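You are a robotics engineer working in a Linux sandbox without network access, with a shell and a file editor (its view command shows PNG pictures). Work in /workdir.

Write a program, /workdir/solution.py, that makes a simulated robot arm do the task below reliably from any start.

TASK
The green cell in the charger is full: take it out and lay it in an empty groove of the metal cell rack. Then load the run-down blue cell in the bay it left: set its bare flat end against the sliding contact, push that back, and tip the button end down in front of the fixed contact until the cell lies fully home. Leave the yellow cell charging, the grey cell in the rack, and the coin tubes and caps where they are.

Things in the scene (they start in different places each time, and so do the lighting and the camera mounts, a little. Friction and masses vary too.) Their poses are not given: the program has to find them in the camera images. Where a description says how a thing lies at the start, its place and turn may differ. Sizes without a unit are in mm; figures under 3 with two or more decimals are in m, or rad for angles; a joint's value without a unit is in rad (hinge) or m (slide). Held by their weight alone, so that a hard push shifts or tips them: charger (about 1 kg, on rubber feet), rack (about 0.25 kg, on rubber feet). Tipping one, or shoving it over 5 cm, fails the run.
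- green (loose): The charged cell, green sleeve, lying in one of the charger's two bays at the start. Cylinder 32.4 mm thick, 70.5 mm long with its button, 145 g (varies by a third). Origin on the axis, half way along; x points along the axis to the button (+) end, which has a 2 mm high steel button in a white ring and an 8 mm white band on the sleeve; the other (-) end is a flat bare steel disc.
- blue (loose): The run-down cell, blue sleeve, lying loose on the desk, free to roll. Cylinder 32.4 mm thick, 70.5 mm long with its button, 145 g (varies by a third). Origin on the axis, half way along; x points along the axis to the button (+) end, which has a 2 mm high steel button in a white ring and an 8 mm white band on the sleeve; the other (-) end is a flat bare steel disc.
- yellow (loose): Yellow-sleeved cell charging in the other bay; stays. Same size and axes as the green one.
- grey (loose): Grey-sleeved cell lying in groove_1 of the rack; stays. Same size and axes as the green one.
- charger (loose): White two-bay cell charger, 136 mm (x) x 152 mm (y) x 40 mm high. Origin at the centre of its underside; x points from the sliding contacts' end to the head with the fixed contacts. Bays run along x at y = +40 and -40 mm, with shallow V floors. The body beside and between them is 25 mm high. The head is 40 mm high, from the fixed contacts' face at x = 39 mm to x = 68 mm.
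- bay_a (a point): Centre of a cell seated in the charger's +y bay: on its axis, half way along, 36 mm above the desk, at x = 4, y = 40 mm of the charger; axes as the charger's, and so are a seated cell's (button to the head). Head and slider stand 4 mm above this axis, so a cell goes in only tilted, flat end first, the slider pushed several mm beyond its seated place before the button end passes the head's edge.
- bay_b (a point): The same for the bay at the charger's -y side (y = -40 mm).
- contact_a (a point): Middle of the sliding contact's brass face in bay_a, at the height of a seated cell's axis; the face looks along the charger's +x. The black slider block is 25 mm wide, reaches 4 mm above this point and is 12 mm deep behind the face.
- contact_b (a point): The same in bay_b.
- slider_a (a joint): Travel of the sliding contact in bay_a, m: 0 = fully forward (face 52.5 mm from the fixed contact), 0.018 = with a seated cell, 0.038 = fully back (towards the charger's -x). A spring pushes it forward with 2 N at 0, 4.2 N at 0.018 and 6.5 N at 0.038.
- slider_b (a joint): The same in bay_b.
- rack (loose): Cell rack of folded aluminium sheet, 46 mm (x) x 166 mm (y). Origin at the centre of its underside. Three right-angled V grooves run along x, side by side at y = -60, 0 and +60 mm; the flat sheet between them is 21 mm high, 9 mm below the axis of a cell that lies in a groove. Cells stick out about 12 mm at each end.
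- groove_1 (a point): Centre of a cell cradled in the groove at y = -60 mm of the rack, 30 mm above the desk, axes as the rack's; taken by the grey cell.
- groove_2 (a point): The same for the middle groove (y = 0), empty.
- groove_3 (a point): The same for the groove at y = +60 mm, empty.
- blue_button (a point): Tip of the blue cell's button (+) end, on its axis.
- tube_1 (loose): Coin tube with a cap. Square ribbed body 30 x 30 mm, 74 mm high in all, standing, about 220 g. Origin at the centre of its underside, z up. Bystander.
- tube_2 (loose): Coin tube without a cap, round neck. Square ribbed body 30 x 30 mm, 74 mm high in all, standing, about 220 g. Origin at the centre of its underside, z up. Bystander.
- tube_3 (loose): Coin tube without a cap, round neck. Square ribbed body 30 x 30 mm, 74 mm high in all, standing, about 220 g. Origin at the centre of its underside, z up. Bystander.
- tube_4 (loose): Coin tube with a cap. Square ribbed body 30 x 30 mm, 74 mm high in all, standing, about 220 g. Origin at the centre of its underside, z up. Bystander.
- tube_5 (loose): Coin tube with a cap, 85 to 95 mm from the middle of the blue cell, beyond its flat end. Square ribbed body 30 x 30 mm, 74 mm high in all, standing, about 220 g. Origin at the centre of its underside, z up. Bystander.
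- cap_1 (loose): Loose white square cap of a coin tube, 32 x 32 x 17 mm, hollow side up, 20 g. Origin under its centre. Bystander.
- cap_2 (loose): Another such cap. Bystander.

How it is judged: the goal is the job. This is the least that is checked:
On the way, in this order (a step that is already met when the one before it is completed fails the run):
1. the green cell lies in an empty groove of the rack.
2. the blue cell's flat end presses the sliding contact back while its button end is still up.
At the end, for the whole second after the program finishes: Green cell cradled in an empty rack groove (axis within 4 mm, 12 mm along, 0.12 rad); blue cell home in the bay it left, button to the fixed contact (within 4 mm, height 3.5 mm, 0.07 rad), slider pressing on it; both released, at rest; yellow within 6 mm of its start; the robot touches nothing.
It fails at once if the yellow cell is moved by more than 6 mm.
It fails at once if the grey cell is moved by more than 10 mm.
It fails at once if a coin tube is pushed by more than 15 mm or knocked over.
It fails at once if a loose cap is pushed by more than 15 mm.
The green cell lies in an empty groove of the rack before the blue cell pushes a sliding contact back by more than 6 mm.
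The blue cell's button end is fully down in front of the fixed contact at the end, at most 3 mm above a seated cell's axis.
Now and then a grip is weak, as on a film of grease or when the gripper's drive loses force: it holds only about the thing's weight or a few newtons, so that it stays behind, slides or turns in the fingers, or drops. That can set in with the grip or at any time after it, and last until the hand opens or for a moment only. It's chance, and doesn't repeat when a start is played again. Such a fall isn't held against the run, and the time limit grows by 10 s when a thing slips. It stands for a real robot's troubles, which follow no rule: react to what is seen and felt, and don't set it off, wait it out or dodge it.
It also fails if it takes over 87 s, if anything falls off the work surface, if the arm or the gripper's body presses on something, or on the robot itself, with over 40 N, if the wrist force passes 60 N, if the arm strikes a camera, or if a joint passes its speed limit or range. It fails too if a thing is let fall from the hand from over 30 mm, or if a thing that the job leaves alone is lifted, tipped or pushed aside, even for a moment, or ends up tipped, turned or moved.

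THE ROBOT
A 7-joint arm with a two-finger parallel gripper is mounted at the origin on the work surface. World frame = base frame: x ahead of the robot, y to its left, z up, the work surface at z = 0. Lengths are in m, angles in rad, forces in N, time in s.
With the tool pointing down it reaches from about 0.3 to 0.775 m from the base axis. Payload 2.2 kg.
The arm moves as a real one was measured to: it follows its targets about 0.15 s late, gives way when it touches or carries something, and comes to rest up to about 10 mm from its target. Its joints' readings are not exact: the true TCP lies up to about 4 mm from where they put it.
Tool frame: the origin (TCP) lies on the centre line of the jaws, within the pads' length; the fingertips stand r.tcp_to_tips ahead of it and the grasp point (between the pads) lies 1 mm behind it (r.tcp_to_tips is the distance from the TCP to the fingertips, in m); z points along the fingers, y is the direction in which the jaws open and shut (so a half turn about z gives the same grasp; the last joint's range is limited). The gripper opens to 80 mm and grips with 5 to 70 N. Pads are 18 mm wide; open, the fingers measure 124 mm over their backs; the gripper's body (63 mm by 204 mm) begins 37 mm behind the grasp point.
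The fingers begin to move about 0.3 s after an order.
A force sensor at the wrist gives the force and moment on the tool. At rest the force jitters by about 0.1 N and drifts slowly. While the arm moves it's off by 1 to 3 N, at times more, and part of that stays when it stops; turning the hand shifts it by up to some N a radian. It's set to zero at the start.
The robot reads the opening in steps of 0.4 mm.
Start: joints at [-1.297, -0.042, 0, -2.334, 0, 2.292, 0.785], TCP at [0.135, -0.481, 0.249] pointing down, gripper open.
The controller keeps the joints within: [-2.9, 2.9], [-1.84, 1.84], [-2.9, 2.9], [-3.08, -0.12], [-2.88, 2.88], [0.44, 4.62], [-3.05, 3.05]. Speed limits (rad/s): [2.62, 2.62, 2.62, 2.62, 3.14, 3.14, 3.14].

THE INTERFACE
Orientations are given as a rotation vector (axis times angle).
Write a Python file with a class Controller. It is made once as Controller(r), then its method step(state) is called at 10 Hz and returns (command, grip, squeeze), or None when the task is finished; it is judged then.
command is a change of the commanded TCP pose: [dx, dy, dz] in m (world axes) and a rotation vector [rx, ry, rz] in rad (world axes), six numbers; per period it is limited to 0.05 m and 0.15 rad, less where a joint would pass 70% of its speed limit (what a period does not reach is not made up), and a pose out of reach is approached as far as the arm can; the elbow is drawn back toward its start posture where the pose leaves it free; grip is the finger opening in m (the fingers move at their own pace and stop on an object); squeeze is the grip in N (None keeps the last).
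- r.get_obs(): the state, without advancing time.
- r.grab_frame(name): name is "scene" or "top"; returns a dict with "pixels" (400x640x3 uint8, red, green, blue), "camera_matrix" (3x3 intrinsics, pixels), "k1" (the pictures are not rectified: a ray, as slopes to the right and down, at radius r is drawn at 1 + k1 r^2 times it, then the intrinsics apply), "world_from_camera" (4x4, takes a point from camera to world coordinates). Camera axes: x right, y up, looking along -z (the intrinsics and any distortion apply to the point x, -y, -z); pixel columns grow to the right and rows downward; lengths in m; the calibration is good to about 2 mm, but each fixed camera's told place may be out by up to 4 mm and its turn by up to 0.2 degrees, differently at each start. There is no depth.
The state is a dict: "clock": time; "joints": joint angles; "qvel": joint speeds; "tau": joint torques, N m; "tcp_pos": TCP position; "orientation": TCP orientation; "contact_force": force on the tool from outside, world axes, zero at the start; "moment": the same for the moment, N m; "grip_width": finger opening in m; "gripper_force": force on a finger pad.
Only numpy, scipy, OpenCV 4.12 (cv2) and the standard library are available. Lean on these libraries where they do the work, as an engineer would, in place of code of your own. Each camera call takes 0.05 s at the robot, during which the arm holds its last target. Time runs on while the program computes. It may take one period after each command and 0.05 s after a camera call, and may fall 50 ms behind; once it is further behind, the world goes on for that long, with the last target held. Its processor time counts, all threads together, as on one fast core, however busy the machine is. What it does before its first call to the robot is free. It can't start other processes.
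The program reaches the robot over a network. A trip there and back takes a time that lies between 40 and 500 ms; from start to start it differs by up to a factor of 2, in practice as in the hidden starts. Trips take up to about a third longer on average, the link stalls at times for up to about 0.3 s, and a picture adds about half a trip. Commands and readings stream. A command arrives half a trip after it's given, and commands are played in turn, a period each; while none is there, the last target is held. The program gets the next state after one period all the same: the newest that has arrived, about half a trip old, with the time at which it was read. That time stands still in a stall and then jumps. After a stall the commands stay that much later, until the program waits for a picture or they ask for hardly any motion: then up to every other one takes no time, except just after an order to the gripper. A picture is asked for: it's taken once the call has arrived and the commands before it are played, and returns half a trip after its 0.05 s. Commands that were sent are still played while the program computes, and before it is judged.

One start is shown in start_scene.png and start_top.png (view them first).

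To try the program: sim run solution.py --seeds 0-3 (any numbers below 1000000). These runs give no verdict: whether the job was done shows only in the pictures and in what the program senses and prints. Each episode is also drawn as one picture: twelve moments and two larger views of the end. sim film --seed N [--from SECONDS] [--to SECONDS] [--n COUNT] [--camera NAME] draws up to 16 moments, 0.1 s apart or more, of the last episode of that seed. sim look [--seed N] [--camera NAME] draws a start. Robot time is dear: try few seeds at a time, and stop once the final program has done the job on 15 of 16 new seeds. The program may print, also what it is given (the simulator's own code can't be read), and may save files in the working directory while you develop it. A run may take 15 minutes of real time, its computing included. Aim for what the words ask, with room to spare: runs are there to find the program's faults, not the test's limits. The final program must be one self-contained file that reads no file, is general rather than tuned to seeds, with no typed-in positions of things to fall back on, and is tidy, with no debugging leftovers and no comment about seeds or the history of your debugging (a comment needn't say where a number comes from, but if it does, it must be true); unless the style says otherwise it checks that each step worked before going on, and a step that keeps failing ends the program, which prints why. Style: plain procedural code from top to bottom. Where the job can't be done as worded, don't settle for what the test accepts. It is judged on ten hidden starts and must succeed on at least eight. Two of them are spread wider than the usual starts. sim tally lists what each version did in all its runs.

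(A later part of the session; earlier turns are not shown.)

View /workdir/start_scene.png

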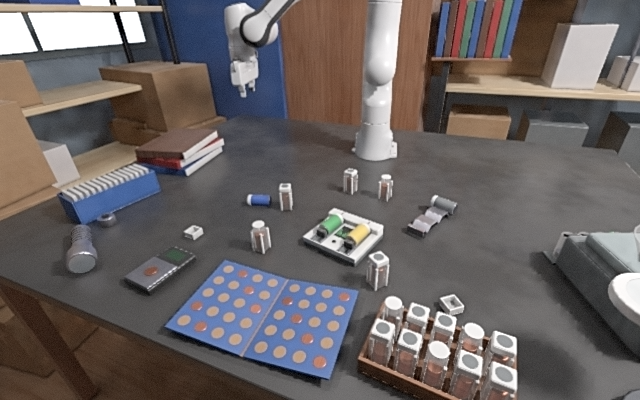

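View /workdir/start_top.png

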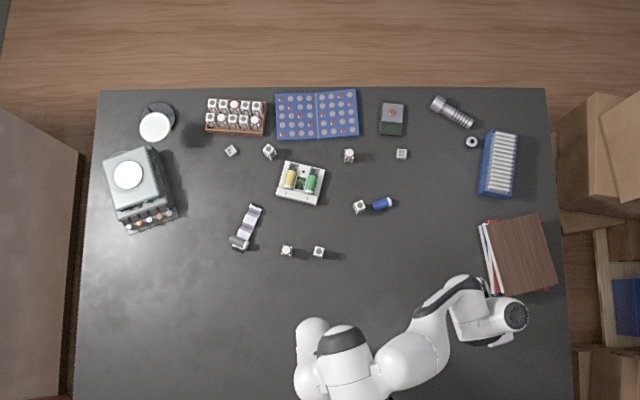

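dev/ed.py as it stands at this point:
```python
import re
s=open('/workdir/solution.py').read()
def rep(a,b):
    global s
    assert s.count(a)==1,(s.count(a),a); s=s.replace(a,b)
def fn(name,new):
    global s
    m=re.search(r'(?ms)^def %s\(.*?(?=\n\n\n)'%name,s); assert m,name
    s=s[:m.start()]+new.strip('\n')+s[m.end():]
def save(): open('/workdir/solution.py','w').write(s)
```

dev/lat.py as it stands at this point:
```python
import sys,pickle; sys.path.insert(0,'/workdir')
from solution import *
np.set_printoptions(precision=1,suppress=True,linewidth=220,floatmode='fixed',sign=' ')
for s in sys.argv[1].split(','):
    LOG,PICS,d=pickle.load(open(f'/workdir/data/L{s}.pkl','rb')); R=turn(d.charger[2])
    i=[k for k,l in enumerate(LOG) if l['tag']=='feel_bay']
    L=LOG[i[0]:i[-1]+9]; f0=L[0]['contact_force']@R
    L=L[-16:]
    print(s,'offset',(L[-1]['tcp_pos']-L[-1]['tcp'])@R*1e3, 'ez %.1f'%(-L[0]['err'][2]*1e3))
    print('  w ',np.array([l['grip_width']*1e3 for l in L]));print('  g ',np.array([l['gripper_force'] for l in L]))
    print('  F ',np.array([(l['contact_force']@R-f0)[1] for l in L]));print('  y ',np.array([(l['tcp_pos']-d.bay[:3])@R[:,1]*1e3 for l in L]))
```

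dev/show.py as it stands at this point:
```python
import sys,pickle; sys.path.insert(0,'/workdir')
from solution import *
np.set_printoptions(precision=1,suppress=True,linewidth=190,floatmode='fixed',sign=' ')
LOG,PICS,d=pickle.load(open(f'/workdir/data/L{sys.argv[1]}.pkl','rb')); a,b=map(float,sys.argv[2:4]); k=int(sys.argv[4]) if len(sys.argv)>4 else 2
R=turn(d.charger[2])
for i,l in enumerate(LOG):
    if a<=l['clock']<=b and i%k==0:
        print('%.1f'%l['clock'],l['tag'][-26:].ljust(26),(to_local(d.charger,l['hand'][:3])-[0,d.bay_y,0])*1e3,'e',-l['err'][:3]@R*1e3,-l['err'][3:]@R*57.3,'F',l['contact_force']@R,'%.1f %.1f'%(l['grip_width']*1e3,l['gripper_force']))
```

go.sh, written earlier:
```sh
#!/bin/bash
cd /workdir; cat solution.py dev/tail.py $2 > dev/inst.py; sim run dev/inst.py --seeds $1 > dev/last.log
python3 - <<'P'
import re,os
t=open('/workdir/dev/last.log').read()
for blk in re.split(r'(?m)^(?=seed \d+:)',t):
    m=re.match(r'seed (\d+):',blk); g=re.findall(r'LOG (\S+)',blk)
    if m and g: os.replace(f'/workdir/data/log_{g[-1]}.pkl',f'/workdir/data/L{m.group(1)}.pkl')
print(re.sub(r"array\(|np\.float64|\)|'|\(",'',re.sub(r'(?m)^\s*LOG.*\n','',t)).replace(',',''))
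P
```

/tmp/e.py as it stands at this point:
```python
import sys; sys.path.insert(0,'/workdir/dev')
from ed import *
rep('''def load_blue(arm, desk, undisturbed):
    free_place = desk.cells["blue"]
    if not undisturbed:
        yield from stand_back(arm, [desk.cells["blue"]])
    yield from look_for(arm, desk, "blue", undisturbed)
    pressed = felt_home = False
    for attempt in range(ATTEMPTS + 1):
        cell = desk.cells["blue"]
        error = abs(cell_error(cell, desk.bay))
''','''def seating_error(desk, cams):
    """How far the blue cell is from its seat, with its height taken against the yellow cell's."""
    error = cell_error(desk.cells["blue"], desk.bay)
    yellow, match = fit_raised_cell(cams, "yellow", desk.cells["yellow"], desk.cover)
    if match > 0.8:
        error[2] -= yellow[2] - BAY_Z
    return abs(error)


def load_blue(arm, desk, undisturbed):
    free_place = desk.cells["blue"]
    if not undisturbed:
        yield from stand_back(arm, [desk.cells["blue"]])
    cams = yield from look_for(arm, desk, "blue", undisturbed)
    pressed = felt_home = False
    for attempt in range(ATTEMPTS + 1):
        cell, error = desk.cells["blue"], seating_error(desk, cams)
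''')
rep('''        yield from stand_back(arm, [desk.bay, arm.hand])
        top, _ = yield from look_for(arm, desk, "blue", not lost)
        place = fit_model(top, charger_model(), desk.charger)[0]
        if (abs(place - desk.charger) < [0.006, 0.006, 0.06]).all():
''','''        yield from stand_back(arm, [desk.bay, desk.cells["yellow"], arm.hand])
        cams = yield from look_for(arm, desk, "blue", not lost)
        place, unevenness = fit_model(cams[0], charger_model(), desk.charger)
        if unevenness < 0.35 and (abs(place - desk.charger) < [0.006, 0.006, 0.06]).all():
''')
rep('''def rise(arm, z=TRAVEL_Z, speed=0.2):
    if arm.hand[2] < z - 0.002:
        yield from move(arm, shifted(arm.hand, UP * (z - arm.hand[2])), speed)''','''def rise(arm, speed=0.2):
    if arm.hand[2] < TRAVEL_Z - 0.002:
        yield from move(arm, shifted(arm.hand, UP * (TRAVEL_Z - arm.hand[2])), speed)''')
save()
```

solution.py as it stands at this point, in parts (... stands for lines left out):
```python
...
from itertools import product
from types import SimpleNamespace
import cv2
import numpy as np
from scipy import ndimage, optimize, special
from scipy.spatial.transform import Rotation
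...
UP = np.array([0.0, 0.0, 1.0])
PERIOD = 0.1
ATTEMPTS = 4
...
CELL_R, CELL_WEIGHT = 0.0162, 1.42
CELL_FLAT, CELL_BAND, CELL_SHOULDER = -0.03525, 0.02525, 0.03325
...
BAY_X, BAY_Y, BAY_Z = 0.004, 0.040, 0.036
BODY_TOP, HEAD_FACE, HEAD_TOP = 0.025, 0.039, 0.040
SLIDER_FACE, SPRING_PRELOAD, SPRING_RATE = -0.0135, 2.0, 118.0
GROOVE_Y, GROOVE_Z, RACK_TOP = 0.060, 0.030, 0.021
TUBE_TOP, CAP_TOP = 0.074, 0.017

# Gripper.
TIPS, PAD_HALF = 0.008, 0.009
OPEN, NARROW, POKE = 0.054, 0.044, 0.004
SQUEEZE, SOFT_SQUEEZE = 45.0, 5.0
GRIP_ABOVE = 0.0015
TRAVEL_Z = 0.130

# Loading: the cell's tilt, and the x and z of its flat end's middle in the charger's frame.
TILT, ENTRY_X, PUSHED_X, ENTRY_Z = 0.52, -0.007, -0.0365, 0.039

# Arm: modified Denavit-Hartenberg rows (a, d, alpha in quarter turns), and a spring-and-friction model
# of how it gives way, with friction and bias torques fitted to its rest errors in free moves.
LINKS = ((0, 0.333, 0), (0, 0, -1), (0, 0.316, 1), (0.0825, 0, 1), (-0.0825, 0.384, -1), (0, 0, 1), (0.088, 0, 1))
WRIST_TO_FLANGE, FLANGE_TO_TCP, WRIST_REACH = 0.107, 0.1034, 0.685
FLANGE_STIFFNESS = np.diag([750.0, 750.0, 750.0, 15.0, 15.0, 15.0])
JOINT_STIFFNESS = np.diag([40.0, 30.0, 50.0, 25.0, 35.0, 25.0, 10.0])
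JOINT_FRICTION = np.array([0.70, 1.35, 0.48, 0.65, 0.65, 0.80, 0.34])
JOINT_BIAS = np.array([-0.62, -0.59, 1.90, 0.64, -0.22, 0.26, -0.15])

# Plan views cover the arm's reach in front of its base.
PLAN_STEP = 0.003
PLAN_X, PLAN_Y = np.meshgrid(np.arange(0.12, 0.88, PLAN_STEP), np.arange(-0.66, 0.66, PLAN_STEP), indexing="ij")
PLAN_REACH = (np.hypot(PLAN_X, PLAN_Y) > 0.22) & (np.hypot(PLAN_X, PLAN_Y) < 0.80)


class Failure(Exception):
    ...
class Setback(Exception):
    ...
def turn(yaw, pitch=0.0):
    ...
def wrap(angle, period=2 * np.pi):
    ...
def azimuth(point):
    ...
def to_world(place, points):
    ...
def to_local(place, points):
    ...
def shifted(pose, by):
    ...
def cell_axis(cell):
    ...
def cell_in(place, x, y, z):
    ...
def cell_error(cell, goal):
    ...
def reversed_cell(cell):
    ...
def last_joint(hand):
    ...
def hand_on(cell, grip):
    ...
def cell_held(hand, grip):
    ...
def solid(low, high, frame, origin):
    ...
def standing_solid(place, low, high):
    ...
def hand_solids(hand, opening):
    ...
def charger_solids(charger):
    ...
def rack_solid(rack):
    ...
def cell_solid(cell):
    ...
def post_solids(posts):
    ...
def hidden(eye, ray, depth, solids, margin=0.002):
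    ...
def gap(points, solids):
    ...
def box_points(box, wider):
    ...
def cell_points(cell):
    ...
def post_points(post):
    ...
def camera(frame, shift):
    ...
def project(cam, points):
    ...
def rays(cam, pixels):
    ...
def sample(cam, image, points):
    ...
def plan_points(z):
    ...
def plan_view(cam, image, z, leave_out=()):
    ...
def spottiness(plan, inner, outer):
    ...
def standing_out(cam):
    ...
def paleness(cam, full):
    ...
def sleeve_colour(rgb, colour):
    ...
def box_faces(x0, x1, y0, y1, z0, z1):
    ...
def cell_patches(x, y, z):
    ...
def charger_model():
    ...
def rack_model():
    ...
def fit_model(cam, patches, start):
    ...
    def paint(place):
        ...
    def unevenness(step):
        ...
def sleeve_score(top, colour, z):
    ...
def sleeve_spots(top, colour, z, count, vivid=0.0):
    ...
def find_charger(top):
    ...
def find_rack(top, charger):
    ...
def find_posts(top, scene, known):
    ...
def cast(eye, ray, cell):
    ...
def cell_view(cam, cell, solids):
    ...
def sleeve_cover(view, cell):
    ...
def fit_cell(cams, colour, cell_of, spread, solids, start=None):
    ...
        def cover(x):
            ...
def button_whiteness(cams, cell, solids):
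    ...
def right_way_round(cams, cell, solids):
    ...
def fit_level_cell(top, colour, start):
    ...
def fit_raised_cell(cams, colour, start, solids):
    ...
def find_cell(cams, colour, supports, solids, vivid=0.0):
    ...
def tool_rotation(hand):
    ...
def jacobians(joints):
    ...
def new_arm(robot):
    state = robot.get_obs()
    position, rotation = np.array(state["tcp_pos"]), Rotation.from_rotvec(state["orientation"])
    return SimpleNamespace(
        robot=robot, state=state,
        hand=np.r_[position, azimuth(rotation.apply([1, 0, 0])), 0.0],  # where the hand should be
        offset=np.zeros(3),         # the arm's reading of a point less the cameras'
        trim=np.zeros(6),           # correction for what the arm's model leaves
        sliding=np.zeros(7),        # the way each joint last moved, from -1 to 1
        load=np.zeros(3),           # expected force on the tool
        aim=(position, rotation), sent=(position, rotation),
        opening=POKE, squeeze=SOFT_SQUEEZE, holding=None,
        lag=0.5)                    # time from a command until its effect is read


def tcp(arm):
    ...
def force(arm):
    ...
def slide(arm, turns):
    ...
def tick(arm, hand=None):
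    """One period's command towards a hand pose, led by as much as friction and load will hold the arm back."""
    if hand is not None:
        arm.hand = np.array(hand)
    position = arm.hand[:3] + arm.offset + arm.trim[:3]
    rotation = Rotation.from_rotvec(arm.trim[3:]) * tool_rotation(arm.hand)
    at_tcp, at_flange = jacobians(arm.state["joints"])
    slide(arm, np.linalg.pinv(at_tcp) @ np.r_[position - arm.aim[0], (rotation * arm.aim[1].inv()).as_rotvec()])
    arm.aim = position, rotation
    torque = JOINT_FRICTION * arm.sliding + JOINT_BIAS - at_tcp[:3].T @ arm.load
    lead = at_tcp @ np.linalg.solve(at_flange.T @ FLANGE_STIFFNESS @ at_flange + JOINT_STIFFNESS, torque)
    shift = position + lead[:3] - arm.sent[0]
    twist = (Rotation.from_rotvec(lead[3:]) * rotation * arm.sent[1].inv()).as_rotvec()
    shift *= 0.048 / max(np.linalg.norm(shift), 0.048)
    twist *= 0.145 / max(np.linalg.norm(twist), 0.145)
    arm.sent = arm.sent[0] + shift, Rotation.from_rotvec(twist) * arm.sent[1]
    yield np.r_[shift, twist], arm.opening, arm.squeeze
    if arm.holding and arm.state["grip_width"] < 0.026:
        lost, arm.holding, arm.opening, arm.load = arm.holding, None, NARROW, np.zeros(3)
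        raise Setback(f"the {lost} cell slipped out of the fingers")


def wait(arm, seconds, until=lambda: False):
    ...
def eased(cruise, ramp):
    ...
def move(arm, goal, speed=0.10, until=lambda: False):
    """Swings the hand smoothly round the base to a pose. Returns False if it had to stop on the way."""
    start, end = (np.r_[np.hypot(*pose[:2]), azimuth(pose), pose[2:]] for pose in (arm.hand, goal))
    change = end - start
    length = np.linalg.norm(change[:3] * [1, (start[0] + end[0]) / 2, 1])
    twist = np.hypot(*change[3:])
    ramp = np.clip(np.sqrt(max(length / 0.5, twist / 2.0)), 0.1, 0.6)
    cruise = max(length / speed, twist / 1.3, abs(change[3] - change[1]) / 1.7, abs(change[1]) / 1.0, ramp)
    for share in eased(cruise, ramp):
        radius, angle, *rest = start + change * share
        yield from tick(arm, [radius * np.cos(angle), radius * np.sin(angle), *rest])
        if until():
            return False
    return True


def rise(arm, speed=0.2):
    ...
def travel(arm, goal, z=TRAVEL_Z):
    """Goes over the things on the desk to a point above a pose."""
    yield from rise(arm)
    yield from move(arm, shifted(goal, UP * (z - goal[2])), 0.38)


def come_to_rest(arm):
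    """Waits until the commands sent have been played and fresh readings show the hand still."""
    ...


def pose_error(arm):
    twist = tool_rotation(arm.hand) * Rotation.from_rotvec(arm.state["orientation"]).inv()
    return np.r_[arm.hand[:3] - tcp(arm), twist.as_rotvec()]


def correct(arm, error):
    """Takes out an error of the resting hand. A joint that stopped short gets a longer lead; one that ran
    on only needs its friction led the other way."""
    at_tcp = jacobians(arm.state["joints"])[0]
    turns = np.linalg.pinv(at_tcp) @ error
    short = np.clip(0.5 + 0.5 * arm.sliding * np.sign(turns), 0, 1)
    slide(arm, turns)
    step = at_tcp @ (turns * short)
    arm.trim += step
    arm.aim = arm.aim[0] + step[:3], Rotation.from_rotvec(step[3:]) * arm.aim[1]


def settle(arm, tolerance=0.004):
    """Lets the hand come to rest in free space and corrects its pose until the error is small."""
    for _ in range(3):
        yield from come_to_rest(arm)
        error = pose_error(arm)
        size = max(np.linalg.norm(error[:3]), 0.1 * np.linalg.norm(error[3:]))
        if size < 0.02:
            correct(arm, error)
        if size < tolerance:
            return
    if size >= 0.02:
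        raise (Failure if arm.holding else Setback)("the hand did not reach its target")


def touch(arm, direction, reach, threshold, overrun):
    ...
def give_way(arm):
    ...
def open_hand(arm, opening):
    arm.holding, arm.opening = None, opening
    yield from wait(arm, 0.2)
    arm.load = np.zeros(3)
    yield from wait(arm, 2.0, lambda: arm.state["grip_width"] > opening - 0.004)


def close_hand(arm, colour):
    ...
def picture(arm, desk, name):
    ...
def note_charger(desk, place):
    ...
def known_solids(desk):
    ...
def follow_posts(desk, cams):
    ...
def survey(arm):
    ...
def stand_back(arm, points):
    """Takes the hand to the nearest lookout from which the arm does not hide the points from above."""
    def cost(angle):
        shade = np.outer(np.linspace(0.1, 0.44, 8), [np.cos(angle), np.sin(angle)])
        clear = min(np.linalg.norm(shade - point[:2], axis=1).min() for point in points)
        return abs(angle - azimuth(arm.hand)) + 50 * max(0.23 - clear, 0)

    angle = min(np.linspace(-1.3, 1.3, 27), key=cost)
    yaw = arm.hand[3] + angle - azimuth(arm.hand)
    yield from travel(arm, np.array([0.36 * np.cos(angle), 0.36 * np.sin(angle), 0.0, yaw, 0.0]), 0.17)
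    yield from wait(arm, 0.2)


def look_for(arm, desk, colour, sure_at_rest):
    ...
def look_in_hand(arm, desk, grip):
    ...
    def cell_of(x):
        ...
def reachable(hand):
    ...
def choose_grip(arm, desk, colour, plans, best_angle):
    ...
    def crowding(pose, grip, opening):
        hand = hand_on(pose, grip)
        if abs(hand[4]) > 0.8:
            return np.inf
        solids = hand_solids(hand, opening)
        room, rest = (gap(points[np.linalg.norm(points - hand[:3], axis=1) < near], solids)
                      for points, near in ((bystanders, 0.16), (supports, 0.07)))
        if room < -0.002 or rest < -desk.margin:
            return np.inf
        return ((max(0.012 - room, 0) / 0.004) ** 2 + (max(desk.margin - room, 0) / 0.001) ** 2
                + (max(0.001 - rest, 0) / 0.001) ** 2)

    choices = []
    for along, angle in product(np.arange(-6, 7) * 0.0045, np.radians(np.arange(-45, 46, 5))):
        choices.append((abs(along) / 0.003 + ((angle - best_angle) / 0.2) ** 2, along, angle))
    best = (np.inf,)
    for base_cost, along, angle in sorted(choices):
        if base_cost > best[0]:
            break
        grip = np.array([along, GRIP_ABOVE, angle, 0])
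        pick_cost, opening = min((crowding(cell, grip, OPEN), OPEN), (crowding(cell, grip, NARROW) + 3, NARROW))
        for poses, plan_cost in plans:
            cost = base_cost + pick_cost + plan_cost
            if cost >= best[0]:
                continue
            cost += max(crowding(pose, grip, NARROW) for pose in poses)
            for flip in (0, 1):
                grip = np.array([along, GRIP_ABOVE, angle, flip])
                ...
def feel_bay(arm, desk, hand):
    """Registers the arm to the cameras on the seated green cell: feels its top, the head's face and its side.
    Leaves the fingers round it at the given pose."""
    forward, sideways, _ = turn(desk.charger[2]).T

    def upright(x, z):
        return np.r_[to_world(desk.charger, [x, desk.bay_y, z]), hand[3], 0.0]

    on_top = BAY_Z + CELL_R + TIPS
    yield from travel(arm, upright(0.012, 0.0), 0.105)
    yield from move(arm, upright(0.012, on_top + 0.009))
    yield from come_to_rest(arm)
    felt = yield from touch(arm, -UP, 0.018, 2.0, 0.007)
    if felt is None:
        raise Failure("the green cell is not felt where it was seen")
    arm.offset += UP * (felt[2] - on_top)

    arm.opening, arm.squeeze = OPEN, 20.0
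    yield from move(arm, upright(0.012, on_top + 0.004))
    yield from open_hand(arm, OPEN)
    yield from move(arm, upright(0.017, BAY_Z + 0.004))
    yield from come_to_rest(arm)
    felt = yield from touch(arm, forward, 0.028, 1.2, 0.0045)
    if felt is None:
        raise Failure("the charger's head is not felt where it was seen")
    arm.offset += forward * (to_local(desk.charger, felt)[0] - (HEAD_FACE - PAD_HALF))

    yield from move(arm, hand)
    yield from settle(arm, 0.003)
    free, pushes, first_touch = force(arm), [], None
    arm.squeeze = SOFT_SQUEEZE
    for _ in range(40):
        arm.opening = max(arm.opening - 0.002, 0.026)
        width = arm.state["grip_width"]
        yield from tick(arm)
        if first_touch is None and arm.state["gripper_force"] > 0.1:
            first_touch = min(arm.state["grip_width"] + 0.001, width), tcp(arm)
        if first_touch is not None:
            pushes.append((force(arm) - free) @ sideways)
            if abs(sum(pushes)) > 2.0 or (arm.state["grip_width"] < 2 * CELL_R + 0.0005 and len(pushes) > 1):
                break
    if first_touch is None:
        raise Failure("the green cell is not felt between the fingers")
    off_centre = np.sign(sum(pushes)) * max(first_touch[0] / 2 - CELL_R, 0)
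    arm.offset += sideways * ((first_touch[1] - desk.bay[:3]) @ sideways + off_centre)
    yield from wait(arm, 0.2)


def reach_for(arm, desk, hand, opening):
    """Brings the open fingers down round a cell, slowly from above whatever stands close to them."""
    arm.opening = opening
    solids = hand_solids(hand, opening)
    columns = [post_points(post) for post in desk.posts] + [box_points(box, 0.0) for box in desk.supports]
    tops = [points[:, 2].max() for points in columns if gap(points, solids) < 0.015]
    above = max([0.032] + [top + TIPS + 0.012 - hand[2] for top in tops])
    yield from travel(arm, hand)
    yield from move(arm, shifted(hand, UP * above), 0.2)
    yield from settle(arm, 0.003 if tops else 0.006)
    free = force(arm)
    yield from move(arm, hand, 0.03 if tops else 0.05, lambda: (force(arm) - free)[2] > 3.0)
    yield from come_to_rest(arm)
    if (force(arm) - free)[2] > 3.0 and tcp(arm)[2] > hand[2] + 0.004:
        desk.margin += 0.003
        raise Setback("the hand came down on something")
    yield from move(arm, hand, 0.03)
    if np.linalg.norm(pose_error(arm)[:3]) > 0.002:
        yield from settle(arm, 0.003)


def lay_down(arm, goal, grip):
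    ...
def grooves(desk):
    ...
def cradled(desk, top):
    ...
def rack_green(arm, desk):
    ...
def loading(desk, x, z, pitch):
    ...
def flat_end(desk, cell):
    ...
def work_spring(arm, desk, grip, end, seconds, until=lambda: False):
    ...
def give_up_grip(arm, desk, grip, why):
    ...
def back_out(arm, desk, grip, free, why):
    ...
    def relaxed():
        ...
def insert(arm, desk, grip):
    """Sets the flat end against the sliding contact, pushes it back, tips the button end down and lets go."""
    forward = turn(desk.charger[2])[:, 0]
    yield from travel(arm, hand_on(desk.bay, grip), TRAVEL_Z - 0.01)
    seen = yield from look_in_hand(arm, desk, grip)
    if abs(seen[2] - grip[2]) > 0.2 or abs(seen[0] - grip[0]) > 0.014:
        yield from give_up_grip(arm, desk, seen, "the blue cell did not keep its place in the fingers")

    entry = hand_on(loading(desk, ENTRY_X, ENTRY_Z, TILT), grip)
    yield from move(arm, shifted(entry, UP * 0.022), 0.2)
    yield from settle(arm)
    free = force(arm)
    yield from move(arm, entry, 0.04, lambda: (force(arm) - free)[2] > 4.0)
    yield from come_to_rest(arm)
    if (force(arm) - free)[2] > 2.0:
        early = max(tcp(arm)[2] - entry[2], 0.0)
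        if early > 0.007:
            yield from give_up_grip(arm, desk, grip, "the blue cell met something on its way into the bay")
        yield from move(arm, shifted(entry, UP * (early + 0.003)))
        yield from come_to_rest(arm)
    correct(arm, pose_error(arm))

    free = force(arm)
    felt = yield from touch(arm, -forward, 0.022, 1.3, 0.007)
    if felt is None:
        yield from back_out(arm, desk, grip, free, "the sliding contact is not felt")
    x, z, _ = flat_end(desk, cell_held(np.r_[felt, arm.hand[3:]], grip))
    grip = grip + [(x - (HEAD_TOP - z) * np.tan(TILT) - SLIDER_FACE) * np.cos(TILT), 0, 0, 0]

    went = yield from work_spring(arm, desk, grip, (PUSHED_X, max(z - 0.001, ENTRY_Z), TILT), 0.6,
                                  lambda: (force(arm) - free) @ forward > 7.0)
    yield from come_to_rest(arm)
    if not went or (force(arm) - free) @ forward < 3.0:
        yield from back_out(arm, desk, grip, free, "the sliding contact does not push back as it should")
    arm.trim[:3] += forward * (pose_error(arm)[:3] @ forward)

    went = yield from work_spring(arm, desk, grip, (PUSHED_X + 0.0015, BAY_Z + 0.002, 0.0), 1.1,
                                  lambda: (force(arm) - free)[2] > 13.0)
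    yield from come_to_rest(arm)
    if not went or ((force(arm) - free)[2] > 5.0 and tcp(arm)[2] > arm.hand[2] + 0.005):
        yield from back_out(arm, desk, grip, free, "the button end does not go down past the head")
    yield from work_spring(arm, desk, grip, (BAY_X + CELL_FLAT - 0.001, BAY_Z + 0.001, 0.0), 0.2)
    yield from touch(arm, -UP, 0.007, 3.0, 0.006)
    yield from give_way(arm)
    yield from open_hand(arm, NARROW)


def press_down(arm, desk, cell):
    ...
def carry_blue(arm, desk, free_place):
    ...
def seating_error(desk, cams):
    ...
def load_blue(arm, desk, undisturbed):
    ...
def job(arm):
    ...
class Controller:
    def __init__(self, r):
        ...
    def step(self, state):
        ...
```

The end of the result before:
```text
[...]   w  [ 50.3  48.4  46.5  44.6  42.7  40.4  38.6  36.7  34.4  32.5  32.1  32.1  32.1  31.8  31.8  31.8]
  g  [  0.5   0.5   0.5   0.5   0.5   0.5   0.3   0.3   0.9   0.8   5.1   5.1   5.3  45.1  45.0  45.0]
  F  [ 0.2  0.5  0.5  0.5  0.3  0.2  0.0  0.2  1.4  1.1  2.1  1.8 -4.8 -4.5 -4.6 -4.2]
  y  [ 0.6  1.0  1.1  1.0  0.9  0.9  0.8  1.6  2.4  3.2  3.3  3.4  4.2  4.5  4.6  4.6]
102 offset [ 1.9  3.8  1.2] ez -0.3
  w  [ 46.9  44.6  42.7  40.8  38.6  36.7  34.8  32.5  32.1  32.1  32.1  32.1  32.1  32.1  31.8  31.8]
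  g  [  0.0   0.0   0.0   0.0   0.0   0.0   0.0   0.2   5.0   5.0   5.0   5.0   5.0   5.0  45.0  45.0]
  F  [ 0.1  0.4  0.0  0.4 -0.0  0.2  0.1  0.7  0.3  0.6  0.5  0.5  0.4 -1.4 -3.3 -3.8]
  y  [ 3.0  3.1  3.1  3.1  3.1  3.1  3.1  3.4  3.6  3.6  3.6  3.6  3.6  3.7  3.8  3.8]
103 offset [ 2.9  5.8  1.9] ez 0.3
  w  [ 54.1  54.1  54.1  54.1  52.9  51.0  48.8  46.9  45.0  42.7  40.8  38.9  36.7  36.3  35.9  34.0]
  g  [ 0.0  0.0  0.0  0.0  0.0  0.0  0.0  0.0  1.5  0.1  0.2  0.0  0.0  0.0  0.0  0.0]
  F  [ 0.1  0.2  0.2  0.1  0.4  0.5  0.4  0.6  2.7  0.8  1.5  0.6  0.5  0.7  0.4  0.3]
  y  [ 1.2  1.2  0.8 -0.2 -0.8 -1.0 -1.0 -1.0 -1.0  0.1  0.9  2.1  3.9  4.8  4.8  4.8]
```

```bash
cd /workdir && cat > /tmp/e.py <<'E'
import sys; sys.path.insert(0,'/workdir/dev')
from ed import *
src=open('/workdir/solution.py').read()
a=src.index('    free, pushes, first_touch = force(arm), [], None'); b=src.index('    yield from wait(arm, 0.2)\n\n\ndef reach_for')
rep(src[a:b],'''    free = force(arm)
    arm.squeeze = SOFT_SQUEEZE
    for _ in range(40):
        arm.opening = max(arm.opening - 0.002, 0.026)
        yield from tick(arm)
        push, spare = (force(arm) - free) @ sideways, max(arm.state["grip_width"] / 2 - CELL_R, 0)
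        if spare < 0.0003 or (abs(push) > 1.6 and arm.state["gripper_force"] > 0.3):
            break
    else:
        raise Failure("the green cell is not felt between the fingers")
    arm.offset += sideways * ((tcp(arm) - desk.bay[:3]) @ sideways + np.sign(push) * spare)
''')
rep('upright(0.017, BAY_Z + 0.004)','upright(0.017, BAY_Z + 0.006)')
rep('''        grip = np.array([along, GRIP_ABOVE, angle, 0])
''','''        corner = TIPS * np.cos(angle) + PAD_HALF * abs(np.sin(angle))
        above = max(GRIP_ABOVE, corner - CORNER_BELOW)
        grip = np.array([along, above, angle, 0])
''')
rep('grip = np.array([along, GRIP_ABOVE, angle, flip])','grip = np.array([along, above, angle, flip])')
rep('GRIP_ABOVE = 0.0015\n',"GRIP_ABOVE, CORNER_BELOW = 0.0015, 0.0075  # from a cell's axis: the TCP at least, a fingertip's corner at most\n")
save()
E
python3 /tmp/e.py; dev/go.sh 101,104-106; python3 dev/lat.py 101,104,105,106
```

```text
seed 101: ran 24.09 s 1.15 s of it while the program computed
  peaks forces smoothed over 0.04 s; joint_speed as a share of its limit: {wrist_N: 13.33 joint_speed: 0.71}
  printed:
      0.0 survey lag 0.51 chg [658.7  32.5 183.8] rack [ 454.5 -195.    54. ] blue [459.4 296.4  16.2  78.7   0. ] tubes 7 13
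      0.0 choose_grip [ 0.   3.6 25.   1. ] 0.054
     15.6 feel_bay offset [2.7 3.3 2.3]
     18.1   inhand green [ 1.1  1.6 -5.2  0.1] 0.97
    Stopped: the hand did not reach its target.
seed 104: ran 49.58 s 1.06 s of it while the program computed
  peaks forces smoothed over 0.04 s; joint_speed as a share of its limit: {wrist_N: 13.06 joint_speed: 0.44}
  printed:
      0.0 survey lag 0.48 chg [ 593.8   36.2 -197.5] rack [ 483.3 -312.6  107.3] blue [510.9 439.   16.2 111.1   0. ] tubes 7 14
      0.0 choose_grip [0.  1.5 0.  1. ] 0.054
     12.2 feel_bay offset [-1.9  2.2  1.8]
     14.6   inhand green [-6.4 -1.7  5.1 -0.8] 0.97
     14.6   inhand green [  7.   -4.5 -45.8  -0.1] 0.97
     22.4 look_for green [ 3.   0.3  5.7 -0.7  4.4]
     22.4 cradled True [-0.2  0.   0.   0.6  0. ] 0.99
    The green cell lies in the rack.
     22.4 look_for blue [ 195.8 -399.3  -19.8  -51.4    0. ]
     22.4 seating_error [195.8 399.3  21.2  51.4   0. ]
     22.4 choose_grip [ 0.   1.9 10.   1. ] 0.054
     35.6   inhand blue [-6.4 -1.6  4.7 -0.7] 0.98
     35.6   inhand blue [  5.9  -4.7 -50.4  -0.1] 0.97
     41.5   ws along -2.8 e [ 0.2 -1.3  2.1]
     47.5 look_for blue [-2.6 -1.3  2.5  1.  -0.9]
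     47.5 charger moved [ 1.8 -0.3  0.4] blue [-0.5 -1.   2.5  0.7 -0.9]
     47.5 seating_error [0.5 1.  1.1 0.7 0.9]
    The blue cell is home.
seed 105: ran 62.53 s 1.62 s of it while the program computed
  peaks forces smoothed over 0.04 s; joint_speed as a share of its limit: {wrist_N: 12.31 joint_speed: 0.41}
  printed:
      0.0 survey lag 0.51 chg [633.6  19.3 180.2] rack [426.5 295.6  35.6] blue [ 455.  -269.4   16.2  164.    -0. ] tubes 7 11
      0.0 choose_grip [0.  1.5 0.  1. ] 0.054
     13.2 feel_bay offset [-0.8  2.7  2.1]
    Attempt 1: the green cell slipped out of the fingers.
     19.0 look_for green [  27.9 -309.6    6.5  -36.3    0.1]
     19.0 cradled False [  29.5 -310.1    0.   -36.3    0. ] 0.96
    The green cell does not lie in a groove yet.
     19.0 choose_grip [0.  1.5 0.  1. ] 0.054
     27.5   inhand green [-5.  -0.5  3.  -0.7] 0.99
     35.5 look_for green [ 0.1  0.8  4.  -2.6  1.6]
     35.5 cradled True [-0.8 -0.7  0.  -0.7  0. ] 0.99
    The green cell lies in the rack.
     37.4 look_for blue [175.5 328.3 -19.8 -16.5  -0. ]
     37.4 seating_error [175.5 328.3  20.6  16.5   0. ]
     37.4 choose_grip [ 0.   1.9 10.   1. ] 0.054
     48.1   inhand blue [-0.2 -0.2  0.  -0.3] 0.99
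     54.1   ws along -1.7 e [-0.1  0.7  1.5]
     60.3 look_for blue [-0.2 -1.1  0.5  0.3 -1.5]
     60.3 charger moved [-0.1 -0.2  0.2] blue [-0.5 -1.3  0.5  0.1 -1.5]
     60.3 seating_error [0.5 1.3 0.1 0.1 1.5]
    The blue cell is home.
seed 106: ran 53.78 s 1.15 s of it while the program computed
  peaks forces smoothed over 0.04 s; joint_speed as a share of its limit: {wrist_N: 15.79 joint_speed: 0.39}
  printed:
      0.0 survey lag 0.58 chg [559.6 -20.2 178.7] rack [376.1 313.8   6.5] blue [ 434.5 -380.7   16.2  155.7   -0. ] tubes 7 13
      0.0 choose_grip [0.  1.5 0.  1. ] 0.054
     15.0 feel_bay offset [-0.9 -0.7  1.7]
     17.7   inhand green [-0.8 -0.7  0.9 -0.7] 0.99
     17.7   inhand green [ 14.2  -6.7 -51.4   0.3] 0.97
     26.7 look_for green [-3.1  1.9  0.8 -0.6 -1.1]
     26.7 cradled True [-3.2  2.   0.  -0.7  0. ] 0.99
    The green cell lies in the rack.
     26.7 look_for blue [112.6 403.4 -19.8 -23.   -0. ]
     26.7 seating_error [112.6 403.4  19.9  23.    0. ]
     26.7 choose_grip [ 0.   1.9 10.   1. ] 0.054
     38.5   inhand blue [ 3.  -0.3 -1.6 -0.7] 0.98
     45.0   ws along -0.3 e [0.  0.7 1. ]
     51.4 look_for blue [-0.8  0.3  0.3  0.5 -1.8]
     51.4 charger moved [ 0.1  0.3 -0.6] blue [-0.3  0.6  0.3  1.1 -1.8]
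     51.4 seating_error [0.3 0.6 0.1 1.1 1.8]
    The blue cell is home.
seed 101 drawn picture: /workdir/pics/film_51_101.png
seed 104 drawn picture: /workdir/pics/film_51_104.png
seed 105 drawn picture: /workdir/pics/film_51_105.png
seed 106 drawn picture: /workdir/pics/film_51_106.png
4 run

101 offset [ 2.7  3.3  2.3] ez 1.3
  w  [ 52.2  50.3  48.0  46.5  44.2  42.3  40.1  38.6  36.3  34.4  32.5  32.1  32.1  31.8  31.8  31.8]
  g  [  0.0   0.0   0.0   0.0   0.0   0.0   0.0   0.0   1.7   1.4   2.2   5.0   5.0  45.0  45.0  45.0]
  F  [-0.0 -0.1 -0.4 -0.3 -0.1 -0.0  0.0  0.0  2.2  2.1  1.9  2.2  0.1 -0.1 -0.1 -0.2]
  y  [-0.4 -0.5 -0.4 -0.3 -0.3 -0.3 -0.3  0.6  1.4  2.2  3.1  3.1  3.3  3.3  3.3  3.3]
104 offset [-1.9  2.2  1.8] ez -0.0
  w  [ 48.8  46.9  45.0  43.1  40.8  38.9  37.0  34.8  32.9  32.1  32.1  32.1  31.8  31.8  31.8  31.8]
  g  [  0.0   0.0   0.0   0.0   0.0   0.0   0.0   0.0   0.0   5.0   5.0   5.0  45.0  45.0  45.0  45.0]
  F  [-0.3  0.1 -0.2 -0.1 -0.1 -0.1 -0.2 -0.2 -0.2 -0.0 -0.2 -0.8 -1.2 -0.9 -1.0 -1.2]
  y  [ 2.9  2.8  2.8  2.7  2.7  2.7  2.7  2.7  2.6  2.8  2.8  2.8  2.9  2.9  2.9  2.9]
105 offset [-0.8  2.7  2.1] ez 0.8
  w  [ 48.0  45.7  44.2  42.0  40.1  37.8  35.9  34.0  32.1  32.1  32.1  32.1  32.1  32.1  32.1  32.1]
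  g  [ 0.0  0.0  0.0  0.0  0.0  0.0  0.0  0.0  5.0  5.0  4.9  4.8  4.8  4.8  4.8  4.8]
  F  [-0.3  0.0  0.1  0.1  0.1  0.2  0.2  0.4  1.8  1.2  1.2  1.0  1.2  0.4 -0.7 -0.4]
  y  [ 1.2  1.3  1.3  1.3  1.3  1.3  1.3  1.7  2.5  2.5  2.5  2.5  2.5  2.6  2.6  2.6]
106 offset [-0.9 -0.7  1.7] ez 0.1
  w  [ 48.8  46.5  44.6  43.1  40.8  38.6  36.7  34.8  32.5  32.1  32.1  32.1  32.1  32.1  32.1  31.8]
  g  [  0.0   0.0   0.0   0.0   0.0   0.0   0.0   0.7   0.0   5.0   5.0   5.0   5.0   5.0   5.0  45.0]
  F  [-0.1 -0.0 -0.2  0.2 -0.2 -0.1 -0.0 -0.7 -0.3 -0.2 -0.7 -0.6 -0.8 -0.6  0.1 -0.2]
  y  [ 0.9  0.9  0.9  0.9  0.9  0.8  0.8  0.8 -0.3 -0.4 -0.4 -0.3 -0.3 -0.3 -0.4 -0.4]
```

```bash
cd /workdir && python3 dev/show.py 101 18 25 2; python3 - <<'E'
import pickle,numpy as np,sys
sys.path.insert(0,'/workdir'); np.set_printoptions(precision=2,suppress=True,linewidth=200)
from solution import *
LOG,P,d=pickle.load(open('/workdir/data/L101.pkl','rb'))
for l in LOG[175::4]: print('%.1f'%l['clock'],l['joints'],l['hand'],'%.2f'%last_joint(l['hand']))
E
```

```text
18.1 travel/move                [   7.4    5.4  130.0] e [-5.1 -5.3  0.1] [ 0.0  0.4 -0.9] F [ 0.8  1.4 -2.1] 31.8 44.9
18.8 travel/move                [  25.3   31.7  130.0] e [-22.9 -31.6   0.1] [ 0.0  0.4 -5.1] F [ 0.9  1.2 -1.9] 31.8 44.9
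19.0 travel/move                [  60.0   75.3  130.0] e [-55.8 -72.1  -1.0] [  0.3   0.3 -12.1] F [-0.7  0.4 -2.0] 31.8 44.9
19.2 travel/move                [ 110.6  125.6  130.0] e [-92.6 -96.3  -5.5] [  0.4   0.0 -19.4] F [-0.1  1.2 -1.2] 31.8 44.9
19.4 travel/move                [ 164.9  166.6  130.0] e [-116.2  -91.6   -9.2] [  0.2  -0.6 -23.6] F [ 0.5  1.8 -1.5] 31.8 44.9
19.6 travel/move                [ 216.7  195.8  130.0] e [-134.9  -86.5   -8.0] [ -0.3  -0.4 -26.4] F [ 0.4  0.5 -1.3] 31.8 44.9
19.8 travel/move                [ 250.3  210.2  130.0] e [-126.0  -68.2   -5.6] [ -0.3   0.4 -25.2] F [-0.0  2.1 -3.7] 31.8 44.9
20.0 travel/move                [ 264.7  215.4  130.0] e [-94.3 -48.5  -4.6] [  0.2  -0.5 -20.1] F [-1.3  2.5 -1.9] 31.8 44.9
20.2 lay_down/move              [ 264.7  215.4  115.7] e [-53.1 -30.3  10.3] [  1.0  -1.3 -12.6] F [ 2.0  1.3 -2.9] 31.8 44.9
20.4 lay_down/move              [ 264.7  215.4   82.2] e [-38.7 -28.8  43.3] [ 0.7 -0.9 -9.0] F [ 1.7  1.0 -1.6] 31.8 44.9
20.6 lay_down/move              [ 264.7  215.4   58.3] e [-37.4 -29.9  62.6] [ 0.3 -0.3 -8.2] F [ 0.2  0.4 -0.6] 31.8 44.9
20.8 n/settle/come_to_rest/wait [ 264.7  215.4   53.6] e [-34.5 -29.7  44.9] [ 0.4 -0.2 -7.9] F [ 1.0  0.6 -2.4] 31.8 44.9
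21.0 n/settle/come_to_rest/wait [ 264.7  215.4   53.6] e [-33.5 -33.1  13.1] [-0.1  0.1 -7.6] F [ 0.7  3.1 -3.0] 31.8 44.9
21.2 n/settle/come_to_rest/wait [ 264.7  215.4   53.6] e [-37.3 -33.6   1.6] [-0.5  0.4 -7.5] F [ 0.3  1.4 -2.6] 31.8 44.9
21.4 n/settle/come_to_rest/wait [ 264.7  215.4   53.6] e [-39.2 -32.6   1.2] [-0.4  0.5 -7.4] F [ 0.1  2.2 -2.5] 31.8 44.9
21.6 n/settle/come_to_rest/wait [ 264.7  215.4   53.6] e [-39.2 -32.5   0.9] [-0.3  0.6 -7.3] F [ 0.4  2.0 -1.7] 31.8 44.9
21.8 n/settle/come_to_rest/wait [ 264.7  215.4   53.6] e [-39.2 -32.6   0.7] [-0.3  0.6 -7.2] F [ 0.5  2.1 -2.1] 31.8 44.9
22.0 n/settle/come_to_rest/wait [ 264.7  215.4   53.6] e [-39.2 -32.5   0.7] [-0.2  0.7 -7.1] F [ 0.5  1.9 -2.0] 31.8 44.9
22.2 n/settle/come_to_rest/wait [ 264.7  215.4   53.6] e [-39.2 -32.6   0.7] [-0.2  0.7 -6.9] F [ 0.4  2.2 -1.8] 31.8 44.9
22.4 n/settle/come_to_rest/wait [ 264.7  215.4   53.6] e [-39.2 -32.6   0.6] [-0.2  0.7 -6.9] F [ 0.3  1.8 -2.0] 31.8 44.9
22.6                            [ 264.7  215.4   53.6] e [-39.3 -32.6   0.4] [-0.2  0.7 -6.9] F [ 0.3  2.0 -2.0] 31.8 44.9
19.5 [-0.53  0.42  0.45 -2.32 -0.01  3.1   0.36] [ 0.48 -0.12  0.13  0.72  0.44] -0.19
19.9 [-1.2   0.42  0.93 -2.5  -0.01  3.06 -0.07] [ 0.41 -0.16  0.13  0.93  0.44] -0.51
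20.3 [-1.72  0.43  1.26 -2.63 -0.07  2.89 -0.42] [ 0.41 -0.16  0.1   0.94  0.44] -0.53
20.7 [-1.7   0.47  1.21 -2.64 -0.07  2.92 -0.49] [ 0.41 -0.16  0.05  0.94  0.44] -0.53
21.1 [-1.45  0.56  0.94 -2.62 -0.09  3.05 -0.54] [ 0.41 -0.16  0.05  0.94  0.44] -0.53
21.5 [-1.42  0.58  0.91 -2.61 -0.09  3.06 -0.55] [ 0.41 -0.16  0.05  0.94  0.44] -0.53
21.9 [-1.41  0.58  0.91 -2.61 -0.09  3.06 -0.55] [ 0.41 -0.16  0.05  0.94  0.44] -0.53
22.3 [-1.41  0.58  0.91 -2.61 -0.09  3.06 -0.56] [ 0.41 -0.16  0.05  0.94  0.44] -0.53
```

```bash
cd /workdir && python3 - <<'E'
import pickle,numpy as np,sys,glob
sys.path.insert(0,'/workdir'); np.set_printoptions(precision=2,suppress=True,linewidth=200)
from solution import *
lim=np.array([2.62]*4+[3.14]*3)
A=[];b=[]
for f in sorted(glob.glob('data/L*.pkl')):
    LOG,P,d=pickle.load(open(f,'rb'))
    q=np.array([l['joints'] for l in LOG]); v=np.array([abs(l['qvel'])/lim for l in LOG])
    print(f,'j6 max %.2f'%q[:,5].max(),'v',v.max(0))
    for l in LOG[::3]:
        z=Rotation.from_rotvec(l['orientation']).apply([0,0,1]); p=l['tcp_pos']
        if z[2]<-.999 and p[2]<.14: A.append([1,np.hypot(*p[:2]),p[2]]); b.append(np.pi-l['joints'][5])
A=np.array(A);b=np.array(b);c=np.linalg.lstsq(A,b,rcond=None)[0];print(c,(A@c-b).std(),A[:,1].min(),A[:,1].max())
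for r in np.arange(.34,.72,.04):
    m=(abs(A[:,1]-r)<.02)&(A[:,2]<.07)
    if m.any(): print('%.2f'%r,b[m].mean(),b[m].std())
LOG,P,d=pickle.load(open('data/L101.pkl','rb'))
print(np.array([max(abs(l['qvel'])/lim) for l in LOG[176:205]]))
E
```

```text
data/L0.pkl j6 max 2.92 v [0.24 0.47 0.12 0.65 0.2  0.32 0.36]
data/L0_drop.pkl j6 max 2.72 v [0.22 0.37 0.12 0.44 0.14 0.07 0.2 ]
data/L1.pkl j6 max 3.15 v [0.28 0.34 0.14 0.43 0.13 0.28 0.49]
data/L10.pkl j6 max 3.11 v [0.25 0.35 0.25 0.34 0.22 0.26 0.37]
data/L100.pkl j6 max 2.94 v [0.3  0.28 0.14 0.32 0.16 0.28 0.37]
data/L101.pkl j6 max 3.20 v [0.71 0.12 0.53 0.2  0.06 0.35 0.39]
data/L102.pkl j6 max 3.12 v [0.28 0.31 0.14 0.33 0.25 0.29 0.39]
data/L103.pkl j6 max 2.87 v [0.25 0.29 0.2  0.33 0.11 0.3  0.45]
data/L104.pkl j6 max 2.91 v [0.29 0.3  0.17 0.29 0.11 0.29 0.44]
data/L105.pkl j6 max 3.05 v [0.27 0.35 0.18 0.41 0.18 0.31 0.2 ]
data/L106.pkl j6 max 2.96 v [0.32 0.27 0.14 0.25 0.22 0.31 0.38]
data/L12.pkl j6 max 2.84 v [0.27 0.29 0.14 0.34 0.16 0.28 0.5 ]
data/L15.pkl j6 max 3.18 v [0.28 0.27 0.13 0.27 0.29 0.28 0.69]
data/L2.pkl j6 max 3.02 v [0.22 0.33 0.15 0.39 0.11 0.3  0.28]
data/L3.pkl j6 max 3.57 v [0.61 0.24 0.71 0.23 0.71 0.27 0.65]
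data/L6.pkl j6 max 3.01 v [0.24 0.3  0.12 0.38 0.2  0.29 0.46]
data/L7.pkl j6 max 3.58 v [0.32 0.3  0.21 0.31 0.3  0.35 0.21]
[-0.57  1.66  2.11] 0.01456035494879724 0.43091212879529567 0.6494950930954012
0.42 0.25242542522308997 0.025056708855647303
0.46 0.29469103837116556 0.034835439232825754
0.50 0.3659784619209051 0.03323253476056447
0.54 0.42675538997949397 0.03613291307079402
0.58 0.49325058370554536 0.03198193113821325
0.62 0.5692420710637507 0.03470169369116001
0.66 0.629382245881411 0.026702476139378924
[0.7  0.69 0.67 0.66 0.62 0.48 0.3  0.19 0.11 0.03 0.16 0.28 0.35 0.29 0.19 0.12 0.04 0.01 0.   0.   0.   0.   0.   0.   0.   0.   0.   0.01 0.01]
```

```bash
cd /workdir && cat > /tmp/e.py <<'E'
import sys; sys.path.insert(0,'/workdir/dev')
from ed import *
rep('''JOINT_BIAS = np.array([-0.62, -0.59, 1.90, 0.64, -0.22, 0.26, -0.15])
''','''JOINT_BIAS = np.array([-0.62, -0.59, 1.90, 0.64, -0.22, 0.26, -0.15])
SPEED_LIMITS = np.array([2.62, 2.62, 2.62, 2.62, 3.14, 3.14, 3.14])
''')
rep('''        aim=(position, rotation), sent=(position, rotation),
''','''        clipped=False,              # whether a joint ran so fast that commands may have been cut short
        aim=(position, rotation), sent=(position, rotation),
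''')
rep('''    yield np.r_[shift, twist], arm.opening, arm.squeeze
''','''    yield np.r_[shift, twist], arm.opening, arm.squeeze
    arm.clipped |= (np.abs(arm.state["qvel"]) > 0.56 * SPEED_LIMITS).any()
''')
rep('''    cruise = max(length / speed, twist / 1.3, abs(change[3] - change[1]) / 1.7, abs(change[1]) / 1.0, ramp)
''','''    sway = abs(end[4] * np.sin(end[3] - end[1]) - start[4] * np.sin(start[3] - start[1]))  # swings the elbow
    cruise = max(length / speed, twist / 1.3, abs(change[3] - change[1]) / 1.7, abs(change[1]), sway / 0.3, ramp)
''')
rep('''    yield from move(arm, shifted(goal, UP * (z - goal[2])), 0.38)
''','''    yield from move(arm, shifted(goal, UP * (z - goal[2])), 0.38)
    if arm.clipped:
        yield from come_to_rest(arm)
        yield from make_up(arm)
''')
rep('''def correct(arm, error):''','''def error_size(error):
    return max(np.linalg.norm(error[:3]), 0.1 * np.linalg.norm(error[3:]))


def make_up(arm):
    """With the hand at rest in free space, slowly sends again what the controller has cut short."""
    arm.clipped, error = False, pose_error(arm)
    if error_size(error) > 0.008:
        for share in np.diff(eased(error_size(error) / 0.06, 0.3), prepend=0.0):
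            arm.sent = arm.sent[0] - error[:3] * share, Rotation.from_rotvec(-error[3:] * share) * arm.sent[1]
            yield from tick(arm)
        yield from come_to_rest(arm)


def correct(arm, error):''')
rep('''        error = pose_error(arm)
        size = max(np.linalg.norm(error[:3]), 0.1 * np.linalg.norm(error[3:]))
''','''        if arm.clipped:
            yield from make_up(arm)
        error = pose_error(arm)
        size = error_size(error)
''')
save()
E
python3 /tmp/e.py; cat >> dev/tail.py <<'E'
_mu=make_up
def make_up(arm):
    e=pose_error(arm); yield from _mu(arm); print(_t(),'make_up',e*np.r_[[1e3]*3,[57.3]*3],pose_error(arm)*np.r_[[1e3]*3,[57.3]*3])
E
cat > dev/fast.py <<'E'
exec(inspect.getsource(move).replace('sway / 0.3','0') if False else '')
E
sed 's#sway / 0.3, ##' solution.py > /tmp/s.py; cat /tmp/s.py dev/tail.py > dev/inst2.py; sim run dev/inst2.py --seeds 101 | sed 's/array(//g'; dev/go.sh 101
```

```text
seed 101: ran (59.46 s, 1.02 s of it while the program computed)
  peaks (forces smoothed over 0.04 s; joint_speed as a share of its limit): {'wrist_N': 15.66, 'joint_speed': 0.71}
  printed:
      0.0 survey ('lag 0.51 chg', [658.7,  32.5, 183.8]), 'rack', [ 454.5, -195. ,   54. ]), 'blue', [459.4, 296.4,  16.2,  78.7,   0. ]), 'tubes', 7, 13)
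      0.0 choose_grip ([ 0. ,  3.6, 25. ,  1. ]), 0.054)
     15.2 feel_bay ('offset', [2.8, 3.4, 2.3]))
     17.6   inhand green [ 1.5  1.5 -5.4  0.1] 0.97
     21.9 make_up [-36.1 -33.9   0.7   0.6   0.1   7.3] [ 0.7  1.1  0.1  0.6 -0.2 -0.3]
     30.3 make_up [-33.4 -27.1   5.7  -2.7   3.4  -5.4] [ 0.  -2.  -1.   0.2 -0.1 -0.2]
     30.5 look_for ('green', [ 0.5,  0.1,  0.6, -1.6, -0.6]))
     30.5 cradled (True, [ 0.3, -0.1,  0. , -0.8,  0. ]), '0.99')
    The green cell lies in the rack.
     30.5 look_for ('blue', [ 177.7, -236.2,  -19.8,   74.9,    0. ]))
     30.5 seating_error [177.7 236.2  19.5  74.9   0. ]
     30.5 choose_grip ([ 0. ,  3.1, 20. ,  0. ]), 0.054)
     44.5   inhand blue [ 1.   0.  -2.3  0. ] 0.98
     50.9   ws along -6.8 e [-0.2  1.3  1.8]
     57.2 look_for ('blue', [-4.8, -0.6,  0.5,  0.1, -0.8]))
     57.2 charger moved [ 4.1  0.1 -0.8] blue [-0.1 -0.7  0.5  0.9 -0.8]
     57.2 seating_error [0.1 0.7 0.8 0.9 0.8]
    The blue cell is home.
    LOG 6627_326
seed 101 drawn, picture: /workdir/pics/film_52_101.png
1 run
seed 101: ran 59.13 s 1.35 s of it while the program computed
  peaks forces smoothed over 0.04 s; joint_speed as a share of its limit: {wrist_N: 18.15 joint_speed: 0.69}
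  printed:
      0.0 survey lag 0.51 chg [658.7  32.5 183.8] rack [ 454.5 -195.    54. ] blue [459.4 296.4  16.2  78.7   0. ] tubes 7 13
      0.0 choose_grip [ 0.   3.6 25.   1. ] 0.054
     15.4 feel_bay offset [2.8 3.4 2.3]
     18.0   inhand green [ 0.7  0.9 -4.3 -0.1] 0.97
     21.1 make_up [-2.3 -0.2 -3.3  0.6  0.9  0.2] [-2.3 -0.2 -3.3  0.6  0.9  0.2]
     28.1 look_for green [-0.4  0.1  1.5 -0.7 -3.3]
     28.1 cradled True [-1.3 -0.3  0.  -0.3  0. ] 0.99
    The green cell lies in the rack.
     28.1 look_for blue [ 177.7 -236.3  -19.8   74.9    0. ]
     28.1 seating_error [177.7 236.3  19.7  74.9   0. ]
     28.1 choose_grip [ 0.   3.1 20.   0. ] 0.054
     43.9 make_up [ 2.7 -1.7  1.5 -0.3 -0.5 -0.2] [ 2.7 -1.7  1.5 -0.3 -0.5 -0.2]
     44.4   inhand blue [ 2.1  0.1 -1.4  0.3] 0.97
     50.6   ws along -4.2 e [-0.1 -2.2  1.8]
     56.9 look_for blue [-0.9 -1.   0.9  0.5 -0.9]
     56.9 charger moved [ 1.1  0.1 -0.1] blue [ 0.2 -1.   0.9  0.6 -0.9]
     56.9 seating_error [0.2 1.  1.1 0.6 0.9]
    The blue cell is home.
seed 101 drawn picture: /workdir/pics/film_53_101.png
1 run
```

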